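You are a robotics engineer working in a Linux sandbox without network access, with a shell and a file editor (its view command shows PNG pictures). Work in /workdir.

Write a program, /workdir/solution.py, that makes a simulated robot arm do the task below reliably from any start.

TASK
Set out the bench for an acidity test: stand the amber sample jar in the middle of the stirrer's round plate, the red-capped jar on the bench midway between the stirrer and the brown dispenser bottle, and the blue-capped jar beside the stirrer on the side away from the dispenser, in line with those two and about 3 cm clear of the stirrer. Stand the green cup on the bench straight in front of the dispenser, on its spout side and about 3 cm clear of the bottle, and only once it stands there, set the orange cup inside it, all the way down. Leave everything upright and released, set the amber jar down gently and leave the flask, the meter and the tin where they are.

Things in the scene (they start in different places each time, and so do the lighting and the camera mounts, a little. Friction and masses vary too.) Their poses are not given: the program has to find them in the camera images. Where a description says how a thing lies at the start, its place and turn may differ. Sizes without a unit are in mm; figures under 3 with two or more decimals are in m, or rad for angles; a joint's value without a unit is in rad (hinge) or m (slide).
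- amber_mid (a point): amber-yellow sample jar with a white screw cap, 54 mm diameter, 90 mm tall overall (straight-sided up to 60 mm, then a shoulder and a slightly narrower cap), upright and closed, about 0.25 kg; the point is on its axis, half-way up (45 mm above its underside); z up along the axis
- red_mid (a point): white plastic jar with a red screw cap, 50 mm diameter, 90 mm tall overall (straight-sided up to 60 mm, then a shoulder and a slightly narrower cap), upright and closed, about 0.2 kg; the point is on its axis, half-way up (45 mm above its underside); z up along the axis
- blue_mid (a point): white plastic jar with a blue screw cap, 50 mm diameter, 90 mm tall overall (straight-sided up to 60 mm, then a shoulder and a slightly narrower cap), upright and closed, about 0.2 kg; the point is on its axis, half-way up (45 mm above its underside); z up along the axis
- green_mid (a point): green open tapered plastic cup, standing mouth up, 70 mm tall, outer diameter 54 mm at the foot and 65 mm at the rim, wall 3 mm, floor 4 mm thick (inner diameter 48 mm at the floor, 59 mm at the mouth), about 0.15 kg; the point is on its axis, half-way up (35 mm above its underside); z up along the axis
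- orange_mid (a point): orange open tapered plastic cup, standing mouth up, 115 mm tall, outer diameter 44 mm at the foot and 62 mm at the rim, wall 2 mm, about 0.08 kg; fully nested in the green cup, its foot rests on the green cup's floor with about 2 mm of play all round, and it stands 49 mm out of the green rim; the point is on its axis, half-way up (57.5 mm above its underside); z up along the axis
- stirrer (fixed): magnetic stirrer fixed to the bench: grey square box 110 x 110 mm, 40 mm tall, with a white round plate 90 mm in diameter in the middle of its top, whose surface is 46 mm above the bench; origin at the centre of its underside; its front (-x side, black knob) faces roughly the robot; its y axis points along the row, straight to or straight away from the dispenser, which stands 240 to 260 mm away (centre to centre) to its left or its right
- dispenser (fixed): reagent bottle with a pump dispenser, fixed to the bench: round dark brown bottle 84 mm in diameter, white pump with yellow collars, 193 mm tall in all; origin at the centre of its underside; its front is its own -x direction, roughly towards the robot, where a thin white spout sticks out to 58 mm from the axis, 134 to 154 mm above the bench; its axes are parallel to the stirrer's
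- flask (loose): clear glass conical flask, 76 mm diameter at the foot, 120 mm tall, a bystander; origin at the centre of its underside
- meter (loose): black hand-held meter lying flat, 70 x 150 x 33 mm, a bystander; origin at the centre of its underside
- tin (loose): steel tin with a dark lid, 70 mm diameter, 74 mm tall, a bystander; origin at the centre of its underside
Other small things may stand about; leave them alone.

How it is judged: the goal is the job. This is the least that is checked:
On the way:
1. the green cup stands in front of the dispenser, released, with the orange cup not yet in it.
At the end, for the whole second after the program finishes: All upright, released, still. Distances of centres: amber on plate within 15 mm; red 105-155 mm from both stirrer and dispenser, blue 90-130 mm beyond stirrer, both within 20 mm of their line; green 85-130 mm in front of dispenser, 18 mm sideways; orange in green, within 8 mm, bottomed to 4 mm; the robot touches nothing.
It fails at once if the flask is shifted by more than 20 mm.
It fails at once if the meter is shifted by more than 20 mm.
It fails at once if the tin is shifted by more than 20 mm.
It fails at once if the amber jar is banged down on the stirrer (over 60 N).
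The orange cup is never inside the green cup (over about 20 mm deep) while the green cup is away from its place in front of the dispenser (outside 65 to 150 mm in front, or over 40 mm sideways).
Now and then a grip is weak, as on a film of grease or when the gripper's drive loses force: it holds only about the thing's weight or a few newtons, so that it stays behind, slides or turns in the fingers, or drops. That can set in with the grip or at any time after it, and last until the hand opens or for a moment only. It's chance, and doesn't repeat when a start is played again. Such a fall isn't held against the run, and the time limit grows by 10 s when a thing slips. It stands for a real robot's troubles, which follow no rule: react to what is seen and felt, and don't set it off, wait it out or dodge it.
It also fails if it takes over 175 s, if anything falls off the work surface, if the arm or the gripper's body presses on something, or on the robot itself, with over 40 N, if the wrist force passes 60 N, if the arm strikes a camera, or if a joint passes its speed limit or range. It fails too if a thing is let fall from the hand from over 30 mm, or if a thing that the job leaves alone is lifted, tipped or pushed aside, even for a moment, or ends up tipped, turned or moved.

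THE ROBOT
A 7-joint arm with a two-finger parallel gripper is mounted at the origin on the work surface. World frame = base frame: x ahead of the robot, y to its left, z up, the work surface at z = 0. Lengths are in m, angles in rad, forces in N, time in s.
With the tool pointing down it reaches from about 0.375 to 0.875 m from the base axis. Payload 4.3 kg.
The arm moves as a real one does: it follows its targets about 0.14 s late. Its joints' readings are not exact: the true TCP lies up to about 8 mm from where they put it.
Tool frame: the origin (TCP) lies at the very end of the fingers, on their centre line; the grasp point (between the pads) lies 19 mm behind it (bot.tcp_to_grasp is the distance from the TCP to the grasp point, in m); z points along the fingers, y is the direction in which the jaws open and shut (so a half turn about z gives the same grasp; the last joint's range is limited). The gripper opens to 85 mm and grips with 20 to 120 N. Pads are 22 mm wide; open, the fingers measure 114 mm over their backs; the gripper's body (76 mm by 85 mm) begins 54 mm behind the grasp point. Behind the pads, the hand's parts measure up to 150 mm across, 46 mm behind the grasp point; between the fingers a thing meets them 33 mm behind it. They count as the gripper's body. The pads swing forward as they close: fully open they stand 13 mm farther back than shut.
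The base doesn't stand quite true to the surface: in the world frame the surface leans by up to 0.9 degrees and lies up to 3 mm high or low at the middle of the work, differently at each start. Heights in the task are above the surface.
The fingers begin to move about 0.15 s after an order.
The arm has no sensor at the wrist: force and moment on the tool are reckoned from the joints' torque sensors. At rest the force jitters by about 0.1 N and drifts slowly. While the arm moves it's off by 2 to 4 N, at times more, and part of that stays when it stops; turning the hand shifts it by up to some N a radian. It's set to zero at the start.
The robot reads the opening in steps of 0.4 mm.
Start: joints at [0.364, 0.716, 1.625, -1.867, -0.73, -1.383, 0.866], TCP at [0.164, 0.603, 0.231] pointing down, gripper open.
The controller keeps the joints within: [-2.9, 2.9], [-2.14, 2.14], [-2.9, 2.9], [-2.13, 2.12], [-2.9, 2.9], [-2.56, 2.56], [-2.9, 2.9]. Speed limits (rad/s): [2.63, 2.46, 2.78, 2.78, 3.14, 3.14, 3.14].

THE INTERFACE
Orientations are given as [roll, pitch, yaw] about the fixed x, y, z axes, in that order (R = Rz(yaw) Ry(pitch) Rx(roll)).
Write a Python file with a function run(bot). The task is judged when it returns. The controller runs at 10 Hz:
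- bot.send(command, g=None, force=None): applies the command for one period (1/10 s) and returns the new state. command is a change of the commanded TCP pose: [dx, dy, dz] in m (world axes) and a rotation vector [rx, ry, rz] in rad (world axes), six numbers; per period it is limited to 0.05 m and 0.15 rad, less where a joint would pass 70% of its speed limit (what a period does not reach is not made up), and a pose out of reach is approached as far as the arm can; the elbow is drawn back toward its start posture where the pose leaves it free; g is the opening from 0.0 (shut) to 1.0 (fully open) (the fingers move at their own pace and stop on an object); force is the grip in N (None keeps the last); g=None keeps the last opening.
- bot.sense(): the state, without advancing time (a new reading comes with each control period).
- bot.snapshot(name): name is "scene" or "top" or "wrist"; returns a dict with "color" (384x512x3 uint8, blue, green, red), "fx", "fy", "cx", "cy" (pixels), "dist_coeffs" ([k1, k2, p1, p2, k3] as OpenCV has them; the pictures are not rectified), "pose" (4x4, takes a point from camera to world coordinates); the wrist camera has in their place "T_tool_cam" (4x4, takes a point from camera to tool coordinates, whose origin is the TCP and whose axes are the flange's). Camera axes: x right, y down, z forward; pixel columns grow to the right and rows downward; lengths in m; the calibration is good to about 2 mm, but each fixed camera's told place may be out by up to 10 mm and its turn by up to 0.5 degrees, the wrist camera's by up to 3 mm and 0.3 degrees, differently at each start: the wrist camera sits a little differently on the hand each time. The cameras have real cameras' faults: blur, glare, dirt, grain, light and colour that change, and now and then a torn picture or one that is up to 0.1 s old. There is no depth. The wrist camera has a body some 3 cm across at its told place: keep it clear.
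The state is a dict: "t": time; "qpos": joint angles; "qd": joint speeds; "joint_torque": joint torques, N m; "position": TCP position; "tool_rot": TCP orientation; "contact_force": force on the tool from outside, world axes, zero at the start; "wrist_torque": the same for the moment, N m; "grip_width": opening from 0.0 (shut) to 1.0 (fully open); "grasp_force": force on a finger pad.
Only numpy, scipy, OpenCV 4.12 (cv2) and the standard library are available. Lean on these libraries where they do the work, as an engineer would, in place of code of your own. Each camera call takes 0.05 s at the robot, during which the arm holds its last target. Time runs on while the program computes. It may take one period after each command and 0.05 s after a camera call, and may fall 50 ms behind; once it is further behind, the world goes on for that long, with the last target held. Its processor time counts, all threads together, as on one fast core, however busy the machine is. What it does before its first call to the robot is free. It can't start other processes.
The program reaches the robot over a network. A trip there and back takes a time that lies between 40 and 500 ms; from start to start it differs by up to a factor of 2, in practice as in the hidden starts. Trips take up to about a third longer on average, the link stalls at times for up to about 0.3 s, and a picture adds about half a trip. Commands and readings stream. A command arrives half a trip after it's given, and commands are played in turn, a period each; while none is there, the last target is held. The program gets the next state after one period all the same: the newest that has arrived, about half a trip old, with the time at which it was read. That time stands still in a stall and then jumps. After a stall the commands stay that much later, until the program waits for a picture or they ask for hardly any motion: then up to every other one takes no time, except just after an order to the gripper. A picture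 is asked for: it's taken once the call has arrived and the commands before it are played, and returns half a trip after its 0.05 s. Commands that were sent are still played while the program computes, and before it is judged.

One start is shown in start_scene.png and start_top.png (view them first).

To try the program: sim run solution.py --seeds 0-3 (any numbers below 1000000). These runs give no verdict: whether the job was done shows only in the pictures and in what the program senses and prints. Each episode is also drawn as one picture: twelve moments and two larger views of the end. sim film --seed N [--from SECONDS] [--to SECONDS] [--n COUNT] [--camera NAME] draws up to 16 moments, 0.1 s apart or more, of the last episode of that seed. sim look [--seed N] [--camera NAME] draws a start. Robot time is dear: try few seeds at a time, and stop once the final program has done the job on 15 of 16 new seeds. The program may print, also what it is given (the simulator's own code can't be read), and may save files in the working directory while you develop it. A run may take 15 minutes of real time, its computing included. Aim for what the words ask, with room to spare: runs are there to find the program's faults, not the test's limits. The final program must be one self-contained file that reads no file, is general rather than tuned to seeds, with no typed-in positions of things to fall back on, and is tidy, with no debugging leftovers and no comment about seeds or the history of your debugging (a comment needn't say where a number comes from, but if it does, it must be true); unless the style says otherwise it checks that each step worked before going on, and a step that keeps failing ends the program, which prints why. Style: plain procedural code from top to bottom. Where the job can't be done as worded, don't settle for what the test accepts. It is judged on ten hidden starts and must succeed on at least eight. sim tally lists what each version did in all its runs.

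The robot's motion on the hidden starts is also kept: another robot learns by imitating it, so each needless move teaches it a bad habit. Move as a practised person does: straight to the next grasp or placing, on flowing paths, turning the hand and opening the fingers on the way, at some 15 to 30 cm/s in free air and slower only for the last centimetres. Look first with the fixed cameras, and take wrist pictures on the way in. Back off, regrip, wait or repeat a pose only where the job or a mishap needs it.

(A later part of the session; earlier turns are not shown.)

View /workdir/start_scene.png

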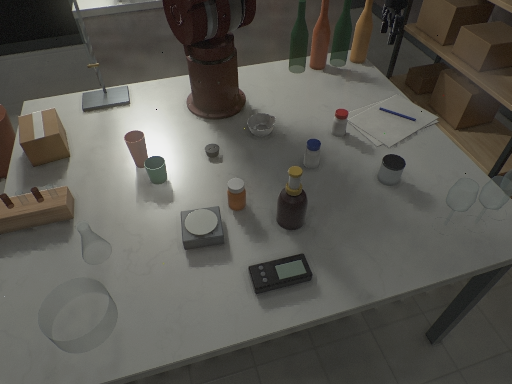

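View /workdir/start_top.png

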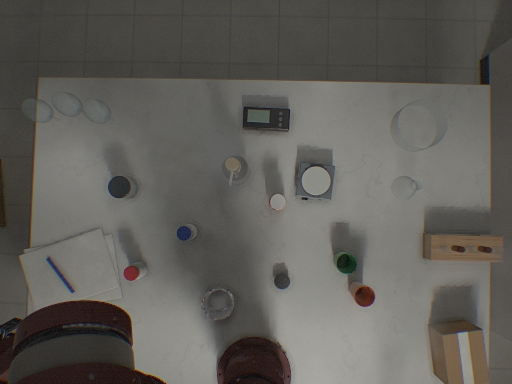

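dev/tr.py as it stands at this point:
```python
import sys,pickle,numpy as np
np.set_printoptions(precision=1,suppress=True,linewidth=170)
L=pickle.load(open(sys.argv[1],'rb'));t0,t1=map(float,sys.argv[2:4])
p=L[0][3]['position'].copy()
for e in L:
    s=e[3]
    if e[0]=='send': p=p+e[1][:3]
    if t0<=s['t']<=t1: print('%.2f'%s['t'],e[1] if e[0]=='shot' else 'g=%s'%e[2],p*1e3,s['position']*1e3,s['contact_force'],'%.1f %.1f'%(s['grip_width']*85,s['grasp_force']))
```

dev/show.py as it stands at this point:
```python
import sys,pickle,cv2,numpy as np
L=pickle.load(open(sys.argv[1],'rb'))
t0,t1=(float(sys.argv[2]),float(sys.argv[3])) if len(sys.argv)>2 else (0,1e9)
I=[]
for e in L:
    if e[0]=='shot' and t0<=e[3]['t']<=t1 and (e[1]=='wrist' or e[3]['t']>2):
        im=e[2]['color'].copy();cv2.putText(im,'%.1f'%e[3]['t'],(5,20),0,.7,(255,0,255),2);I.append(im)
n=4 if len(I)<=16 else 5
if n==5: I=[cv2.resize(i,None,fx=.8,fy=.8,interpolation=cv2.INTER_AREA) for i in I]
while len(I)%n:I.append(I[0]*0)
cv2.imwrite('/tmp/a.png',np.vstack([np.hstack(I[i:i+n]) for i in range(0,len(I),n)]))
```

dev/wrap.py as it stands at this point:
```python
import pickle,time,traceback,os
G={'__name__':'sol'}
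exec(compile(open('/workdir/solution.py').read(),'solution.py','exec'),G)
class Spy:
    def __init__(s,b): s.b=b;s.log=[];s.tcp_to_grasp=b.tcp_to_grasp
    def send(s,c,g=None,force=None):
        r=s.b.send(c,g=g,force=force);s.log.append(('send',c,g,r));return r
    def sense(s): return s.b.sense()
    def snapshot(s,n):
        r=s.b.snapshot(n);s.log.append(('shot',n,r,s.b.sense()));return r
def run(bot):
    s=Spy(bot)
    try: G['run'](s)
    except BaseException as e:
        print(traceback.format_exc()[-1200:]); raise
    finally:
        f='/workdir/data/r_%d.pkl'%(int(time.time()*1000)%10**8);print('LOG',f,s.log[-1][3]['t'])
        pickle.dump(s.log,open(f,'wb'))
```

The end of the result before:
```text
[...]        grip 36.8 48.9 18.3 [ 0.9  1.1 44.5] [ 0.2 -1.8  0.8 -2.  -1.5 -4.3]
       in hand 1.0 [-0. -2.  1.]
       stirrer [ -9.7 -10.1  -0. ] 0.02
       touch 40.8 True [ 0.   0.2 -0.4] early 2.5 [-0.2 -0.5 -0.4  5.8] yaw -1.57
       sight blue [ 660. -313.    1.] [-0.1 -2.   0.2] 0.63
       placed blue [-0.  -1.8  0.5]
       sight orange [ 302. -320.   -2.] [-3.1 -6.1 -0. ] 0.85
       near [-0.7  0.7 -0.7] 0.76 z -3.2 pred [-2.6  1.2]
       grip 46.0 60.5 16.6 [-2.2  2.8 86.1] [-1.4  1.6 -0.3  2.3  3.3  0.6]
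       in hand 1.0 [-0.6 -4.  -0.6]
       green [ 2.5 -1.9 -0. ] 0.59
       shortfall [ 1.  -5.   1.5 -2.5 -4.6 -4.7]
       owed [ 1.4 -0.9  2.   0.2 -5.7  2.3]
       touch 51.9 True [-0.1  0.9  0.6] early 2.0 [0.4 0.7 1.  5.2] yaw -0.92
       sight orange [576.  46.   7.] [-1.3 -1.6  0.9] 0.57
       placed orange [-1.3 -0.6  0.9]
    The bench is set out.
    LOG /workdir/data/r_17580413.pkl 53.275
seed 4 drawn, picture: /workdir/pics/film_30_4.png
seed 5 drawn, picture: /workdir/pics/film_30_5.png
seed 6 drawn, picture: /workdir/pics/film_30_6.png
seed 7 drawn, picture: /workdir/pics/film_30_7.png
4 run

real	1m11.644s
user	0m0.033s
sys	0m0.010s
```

```bash
cd /workdir; python3 - <<'E'
s=open('dev/wrap.py').read()
s=s.replace("class Spy:","class Spy0:").replace("def run(bot):",'''DROP={'amber':12,'red':11,'blue':13,'green':12,'orange':11}
class Spy(Spy0):
    count=None
    def send(s,c,g=None,force=None):
        if s.count is not None:
            s.count-=1
            if s.count==0: g=1;print('DROP at',s.b.sense()['t'],s.b.sense()['position'].round(3))
            if s.count==-2: g=0;s.count=None
        return Spy0.send(s,c,g,force)
put0=G['put']
def put(arm,world,held):
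    if held['name'] in DROP: arm['bot'].count=DROP.pop(held['name'])
    return put0(arm,world,held)
G['put']=put
def run(bot):''')
open('dev/drop.py','w').write(s)
E
time sim run dev/drop.py --seeds 8-9 | grep -v -e near -e 'in hand' -e stirrer
```

```text
seed 8: stopped at 40.86 s: the force at the wrist passed 60 N (40.86 s, 0.92 s of it while the program computed)
  peaks (forces smoothed over 0.04 s; joint_speed as a share of its limit): {'wrist_N': 61.62, 'joint_speed': 0.53}
  printed:
       sight amber [427. 375.   0.] [-1.1  9.7  1. ] 0.9
       grip 5.2 52.5 19.4 [-2.   0.5 46.3] [-0.5 -0.4 -0.9 -0.5  1.2 -0.2]
    DROP at 6.2667 [0.47  0.334 0.133]
    amber: it slipped out of the hand
       recognise [484. 365.   1.] [0. 0. 1.] 0.14 0.02
       recognise [477. 382.  28.] [-0.97  0.23  0.  ] 0.17 0.03
       recognise [445. 429.  28.] [ 0.03 -1.    0.  ] 0.09 0.01
       recognise [427. 391.  28.] [ 1.   -0.02  0.  ] 0.19 0.03
       recognise [431. 423.   1.] [0. 0. 1.] 0.27 0.1
       recognise [452. 381.  27.] [-0.59  0.81  0.  ] 0.71 0.4
       recognise [452. 381.  27.] [-0.59  0.81  0.  ] 0.71 0.4
       recognise [413. 437.  28.] [ 0.58 -0.81  0.  ] 0.38 0.16
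    amber: it has fallen over
       grip lying [0.425 0.419 0.017 2.196 0.785]
       lying again [-0.9 -4.5 -0.7] [-0. -0.  0.] 0.85
       grip 15.3 52.2 24.9 [-39.6  -0.   26.6] [-0.3 -0.6 -0.2 -1.4  2.9  0.4]
       free pose [ 0.381  0.385  0.048  2.224 -0.785]
       touch 22.0 True [-1.  -0.6 -0.7] early 6.0 [ 0.1  0.4  1.5 16.7] yaw 2.22
       recognise [383. 380.  -0.] [0. 0. 1.] 0.93 0.58
       recognise [339. 369.  28.] [0.94 0.35 0.  ] 0.18 0.03
       recognise [343. 355.  28.] [0.86 0.52 0.  ] 0.24 0.06
       recognise [339. 388.  28.] [0.99 0.14 0.  ] 0.18 0.03
       sight amber [383. 380.  -0.] [-0.6 -0.8  0.2] 0.9
       grip 28.8 52.5 19.3 [ 0.5  0.3 45. ] [ 0.4  0.8 -0.8  0.3 -2.2 -1.8]
       touch 34.0 True [-0.4  0.1 -1.3] early 3.0 [ 0.1  0.2  0.2 10.7] yaw 1.77
       sight amber [611. 186.  48.] [-0.6  0.9 -1.8] 0.65
       placed amber [-1.   1.  -1.8]
       sight red [434.  53.   2.] [ 2.7 -2.   0.5] 0.64
       grip 39.1 48.5 19.0 [ 1.2 -3.  46.2] [-1.8 -0.5 -1.3 -0.3  2.9 -0.5]
    DROP at 40.1083 [0.458 0.051 0.103]
        ~~~^^^^^^^^^^^^^^^^^^^^^^^^^^^^^^^^^^^^
      File "/workdir/dev/drop.py", line 23, in put
        return put0(arm,world,held)
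      File "solution.py", line 735, in put
        travel(arm, world, hand_pose(held, spot, yaw) + rise, held)
        ~~~~~~^^^^^^^^^^^^^^^^^^^^^^^^^^^^^^^^^^^^^^^^^^^^^^^^^^^^^
      File "solution.py", line 576, in travel
        if not move(arm, [(start, VERTICAL), *zip(route[1:], speeds)], held and functools.partial(is_empty, held)):
               ~~~~^^^^^^^^^^^^^^^^^^^^^^^^^^^^^^^^^^^^^^^^^^^^^^^^^^^^^^^^^^^^^^^^^^^^^^^^^^^^^^^^^^^^^^^^^^^^^^^
      File "solution.py", line 554, in move
        state = step(arm, pose)
      File "solution.py", line 505, in step
        return arm["bot"].send(change + extra, g=grip, force=None if grip is None else GRIP_FORCE)
               ~~~~~~~~~~~~~~~^^^^^^^^^^^^^^^^^^^^^^^^^^^^^^^^^^^^^^^^^^^^^^^^^^^^^^^^^^^^^^^^^^^^
      File "/workdir/dev/drop.py", line 19, in send
        return Spy0.send(s,c,g,force)
               ~~~~~~~~~^^^^^^^^^^^^^
      File "/workdir/dev/drop.py", line 7, in send
        r=s.b.send(c,g=g,force=force);s.log.append(('send',c,g,r));return r
    Over: ended
    
    LOG /workdir/data/r_17650093.pkl 40.7167
seed 9: ran (12.12 s, 1.07 s of it while the program computed)
  peaks (forces smoothed over 0.04 s; joint_speed as a share of its limit): {'wrist_N': 23.35, 'joint_speed': 0.46}
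  printed:
       sight amber [558. 337.   0.] [-7.5 -0.5 -2. ] 0.9
       grip 5.4 52.5 9.8 [-1.2 -0.4 45.2] [-0.4 -0.1 -0.7 -0.   0.8  0.4]
    DROP at 6.5167 [0.533 0.281 0.156]
    amber: it slipped out of the hand
       recognise [438. 298.  -1.] [0. 0. 1.] 0.43 0.18
       recognise [461. 258.  25.] [-0.57  0.82  0.  ] 0.64 0.34
       recognise [462. 258.  25.] [-0.57  0.82  0.  ] 0.65 0.35
       recognise [427. 308.  26.] [ 0.56 -0.83  0.  ] 0.44 0.17
       recognise [336. 195.  -1.] [0. 0. 1.] 0.13 0.03
       recognise [328. 233.  26.] [-0.25 -0.97  0.  ] 0.14 0.02
       recognise [338. 189.  26.] [-0.88 -0.47  0.  ] 0.12 0.02
       recognise [337. 213.  26.] [-0.55 -0.84  0.  ] 0.2 0.03
       recognise [537. 137.  -1.] [0. 0. 1.] 0.1 0.03
       recognise [524.  73.  26.] [0.58 0.82 0.  ] 0.21 0.05
       recognise [498. 117.  26.] [0.99 0.1  0.  ] 0.15 0.03
       recognise [509.  90.  26.] [0.97 0.24 0.  ] 0.11 0.02
    amber: it has fallen over
    Stopped: amber lies where the hand cannot get at it.
    LOG /workdir/data/r_17614551.pkl 10.5
seed 8 drawn, picture: /workdir/pics/film_32_8.png
seed 9 drawn, picture: /workdir/pics/film_32_9.png
2 run

real	0m54.347s
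user	0m0.043s
sys	0m0.004s
```

```bash
cd /workdir; wc -l solution.py; python3 dev/tr.py data/r_17650093.pkl 39.9 41;  python3 dev/tr.py data/r_17650093.pkl 6 10; python3 dev/show.py data/r_17614551.pkl 6 12; cp /tmp/a.png /tmp/b.png; python3 dev/show.py data/r_17650093.pkl 6 30; sim film --seed 8 --from 6 --to 24 --n 16
```

View /tmp/a.png

View /tmp/b.png

```text
975 solution.py
40.02 g=None [519.5  53.9  99.1] [440.5  49.2 100.1] [ 2.5 -0.6 -2. ] 48.2 21.2
40.11 g=None [544.4  54.8  96.5] [457.8  51.2 102.6] [ 2.6 -0.2 -1.9] 48.2 21.2
40.22 g=1 [566.6  55.7  94.3] [476.   52.  101.1] [ 1.  -0.7 -2.3] 48.2 21.2
40.32 g=None [585.2  56.4  92.4] [499.7  52.6  98. ] [ 2.1  0.2 -2.3] 48.2 21.2
40.41 g=0 [600.   57.   90.9] [524.7  53.8  94.6] [ 2.   0.5 -3. ] 48.2 21.2
40.52 g=None [610.7  57.4  89.8] [550.3  55.4  91. ] [ 2.3  0.9 -0.3] 55.4 0.0
40.61 g=None [617.6  57.7  89.1] [568.   56.9  88.7] [2.2 0.6 0.5] 68.5 1.3
40.72 g=None [621.1  57.8  88.8] [585.2  57.7  87.1] [ 1.9  0.7 -1.4] 71.0 0.0
6.07 g=None [480.6 325.2 135.7] [438.2 368.4 115.5] [-0.7  0.6 -2.1] 52.2 21.6
6.16 g=None [498.7 305.8 140.3] [451.4 354.6 125. ] [ 0.3  0.1 -2. ] 52.2 21.6
6.27 g=None [517.  286.2 143.7] [470.3 334.1 132.8] [-0.1  0.8 -2.8] 52.2 21.6
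6.37 g=1 [535.1 266.8 145.8] [488.7 314.1 138. ] [-0.   2.1 -2.9] 52.2 21.6
6.46 g=None [552.6 248.1 146.6] [506.  295.8 142.5] [ 1.1  1.1 -2.7] 52.2 21.6
6.57 g=0 [568.4 231.1 146.3] [525.5 275.  146.1] [0.1 0.1 0.1] 56.9 0.0
6.67 g=None [581.9 216.6 145. ] [541.6 257.9 147.7] [-0.6  0.7 -0.3] 71.0 0.0
6.77 g=None [592.6 205.1 142.8] [557.8 242.1 148.3] [ 0.7  1.  -0.9] 77.2 0.0
6.85 g=None [600.4 196.8 140. ] [570.3 229.3 147.6] [ 1.1  0.9 -1.1] 65.9 0.0
6.96 g=None [605.2 191.6 137. ] [584.2 214.4 145.4] [ 1.4  1.4 -0.9] 50.0 0.0
7.06 g=None [607.6 189.1 134.7] [594.9 203.2 142.4] [ 0.6  2.2 -1.1] 34.8 0.0
7.17 g=None [609.3 187.3 133.1] [602.3 195.4 138.5] [ 0.3  1.6 -0.5] 17.8 0.0
7.26 g=None [610.2 186.3 132.2] [605.4 191.2 135.4] [ 0.6  1.4 -1.1] 4.3 0.0
7.36 g=None [610.6 185.9 131.8] [607.2 187.4 132.9] [ 0.1  0.7 -0.5] 0.0 0.0
7.46 g=1 [610.6 185.9 131.8] [608.7 185.5 131.9] [ 0.1  0.4 -0.2] 0.0 0.0
7.57 g=None [610.6 185.9 132.1] [610.  185.9 132.2] [-0.   0.8  0.2] 0.0 0.0
7.67 g=None [610.6 185.9 132.9] [610.6 186.6 132.7] [0.  0.8 0.4] 4.7 0.0
7.77 g=None [610.6 185.9 133.9] [611.  186.5 132.9] [-0.2  0.9  0.3] 19.6 0.0
7.87 g=None [610.6 185.9 134.7] [611.3 186.3 133.5] [-0.1  0.7  0.3] 34.4 0.0
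7.97 g=None [610.6 185.9 135. ] [611.4 186.2 134.4] [0.1 0.6 0.3] 49.3 0.0
8.18 wrist [610.6 185.9 135. ] [611.9 186.5 136.2] [0.  0.  0.2] 78.6 0.0
8.43 scene [610.6 185.9 135. ] [611.9 186.6 136.1] [0.  0.1 0.2] 85.1 0.0
8.53 g=None [609.1 187.6 135.3] [611.7 186.5 136. ] [0.  0.1 0.4] 85.1 0.0
8.62 g=None [603.4 194.5 136.6] [611.  186.3 135.6] [ 0.4 -0.3  0.6] 85.1 0.0
8.72 g=None [592.  208.1 139.1] [609.  187.1 135.2] [ 1.1 -0.2  0.7] 85.1 0.0
8.82 g=None [576.3 226.9 142.6] [605.2 190.2 135.1] [1.3 0.1 0.4] 85.1 0.0
8.93 g=None [559.1 247.5 146.4] [595.5 200.1 137. ] [ 1.6  0.7 -0.2] 85.1 0.0
9.02 g=None [542.  268.  150.2] [581.9 216.7 140.3] [ 2.3 -0.1 -1. ] 85.1 0.0
9.12 g=None [525.  288.3 153.9] [563.8 239.  145.1] [ 2.3 -0.2 -0.7] 85.1 0.0
9.22 g=None [508.6 307.9 157.5] [548.2 258.1 149.1] [ 0.9 -0.2 -0.2] 85.1 0.0
9.30 g=None [493.7 325.8 160.8] [534.1 275.2 152.4] [ 0.5  1.6 -0.5] 85.1 0.0
9.42 g=None [480.8 341.2 163.7] [514.9 298.4 156.7] [ 0.2  1.8 -0.4] 85.1 0.0
9.52 g=None [470.3 353.7 166. ] [499.5 316.9 160.1] [-1.1  2.  -1.1] 85.1 0.0
9.62 g=None [462.4 363.2 167.8] [485.9 333.4 163.1] [ 0.5  2.  -1.5] 85.1 0.0
9.72 g=None [457.  369.7 169. ] [473.9 348.5 165.7] [ 0.2  1.4 -0.3] 85.1 0.0
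9.82 g=None [454.  373.3 169.6] [466.5 357.2 166.9] [0.6 0.6 0.8] 85.1 0.0
9.93 g=None [452.7 374.9 169.9] [459.5 365.  167.8] [1.  1.3 0. ] 85.1 0.0
picture: /workdir/pics/part_0_8.png
```

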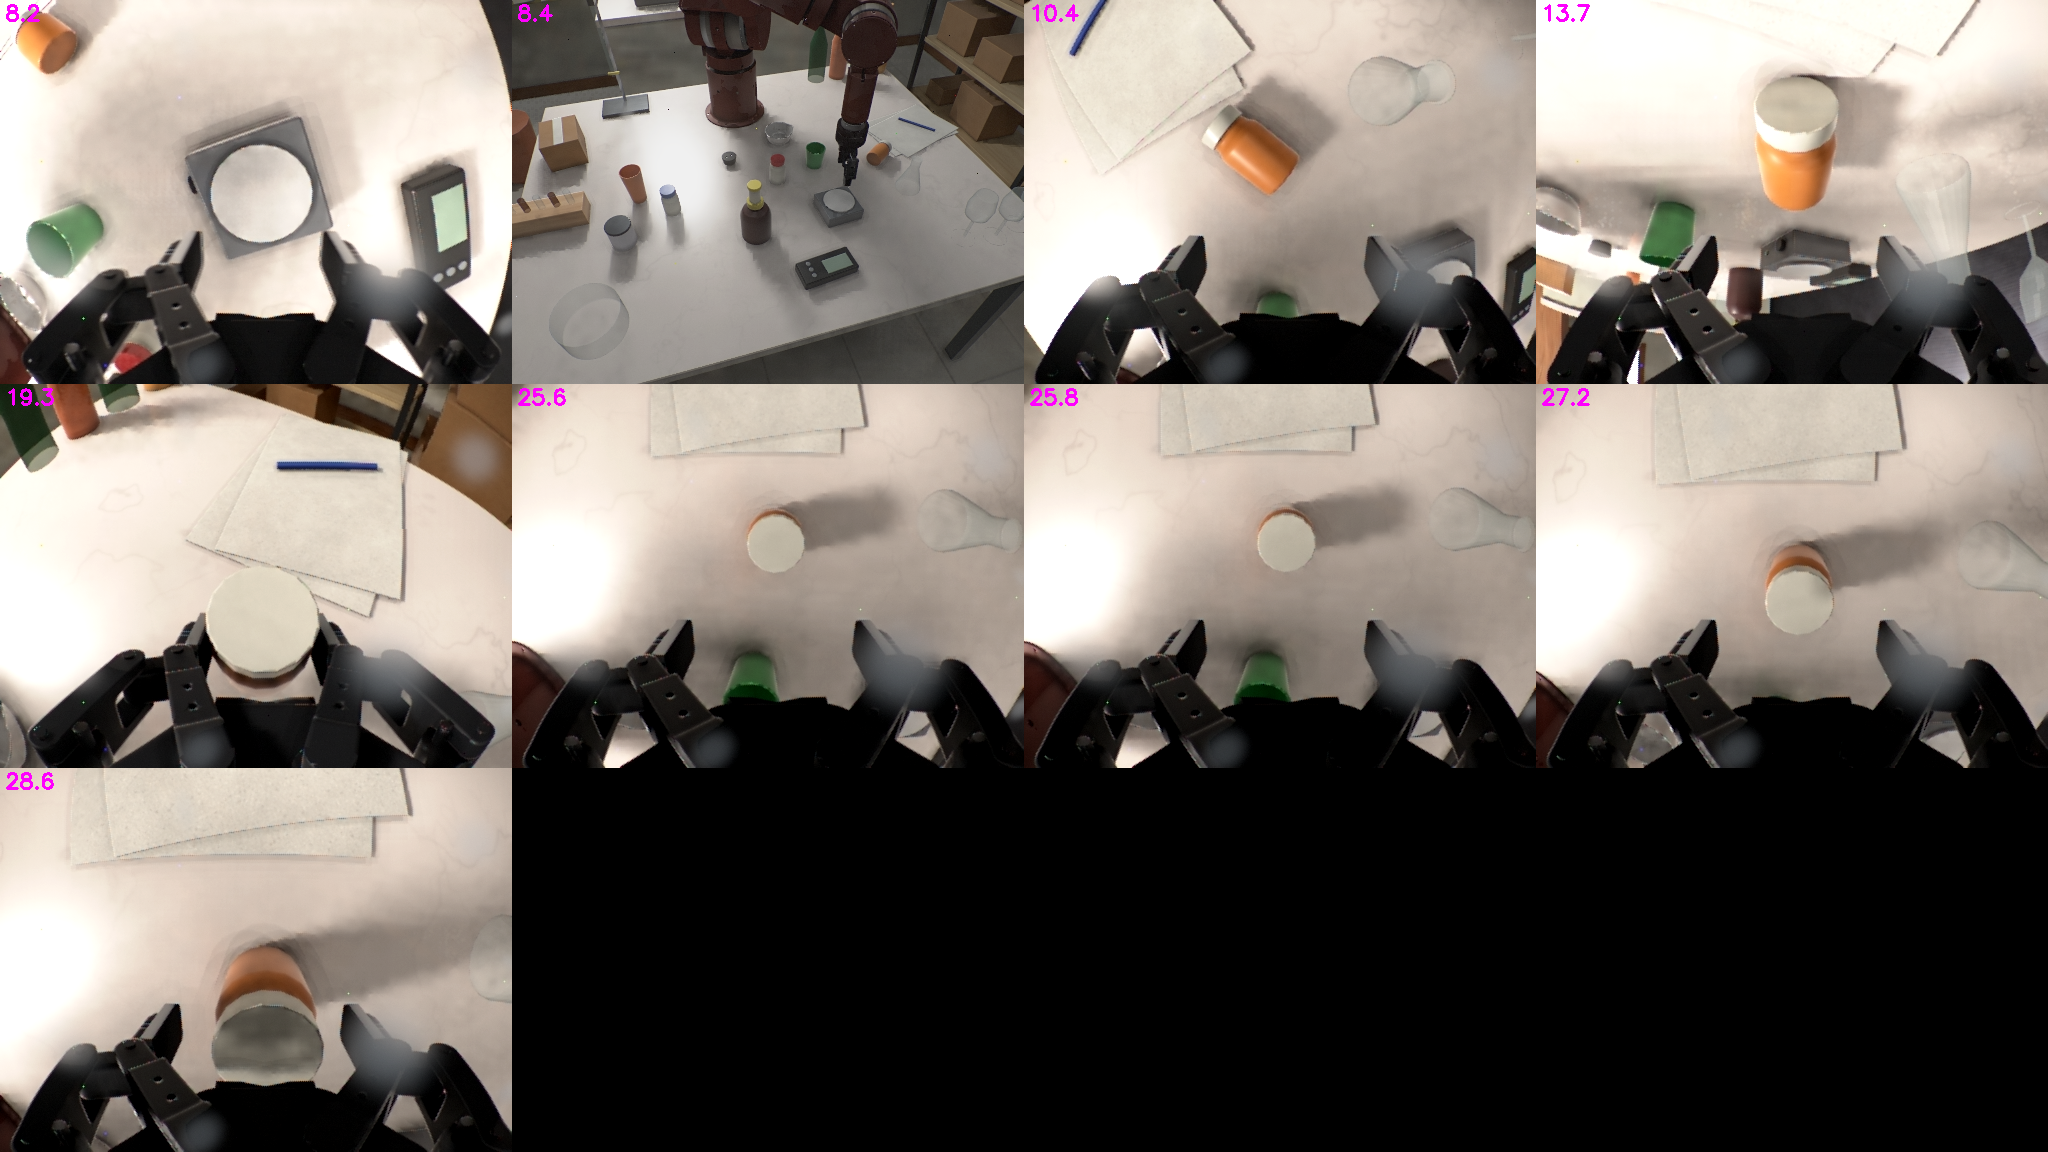

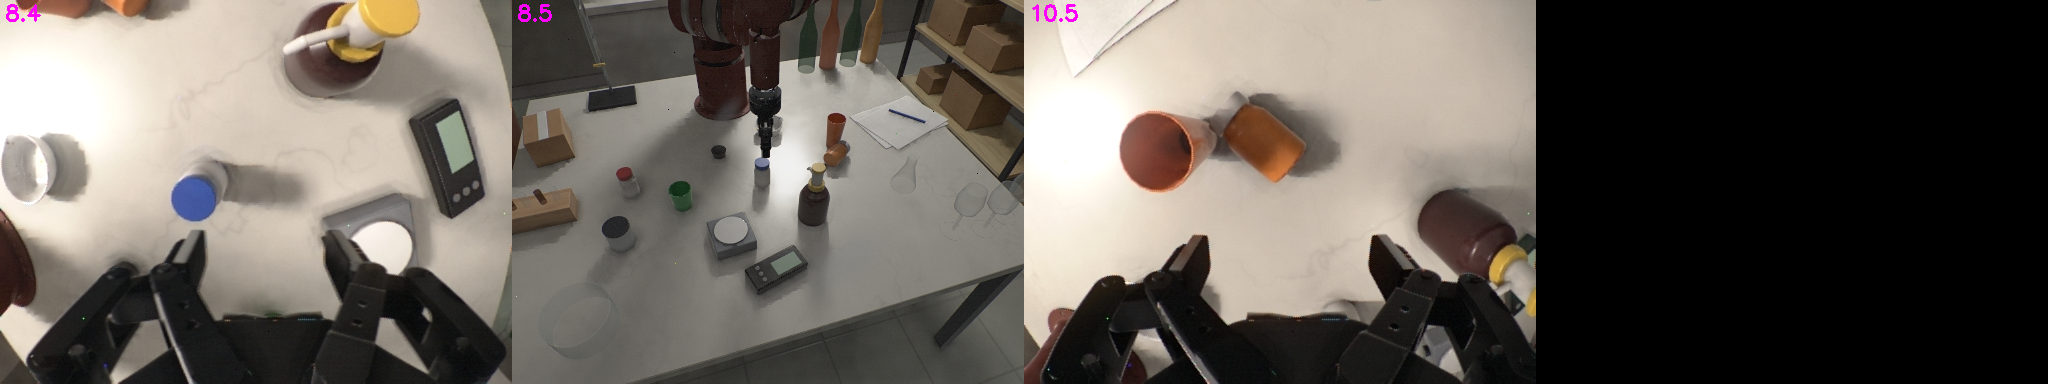

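```bash
cd /workdir; sim film --seed 8 --from 6.3 --to 7.8 --n 16; grep -c '' solution.py; grep '^def ' solution.py | sort | uniq -d
```

View /workdir/pics/part_0_8.png

```text
picture: /workdir/pics/part_1_8.png
975
```

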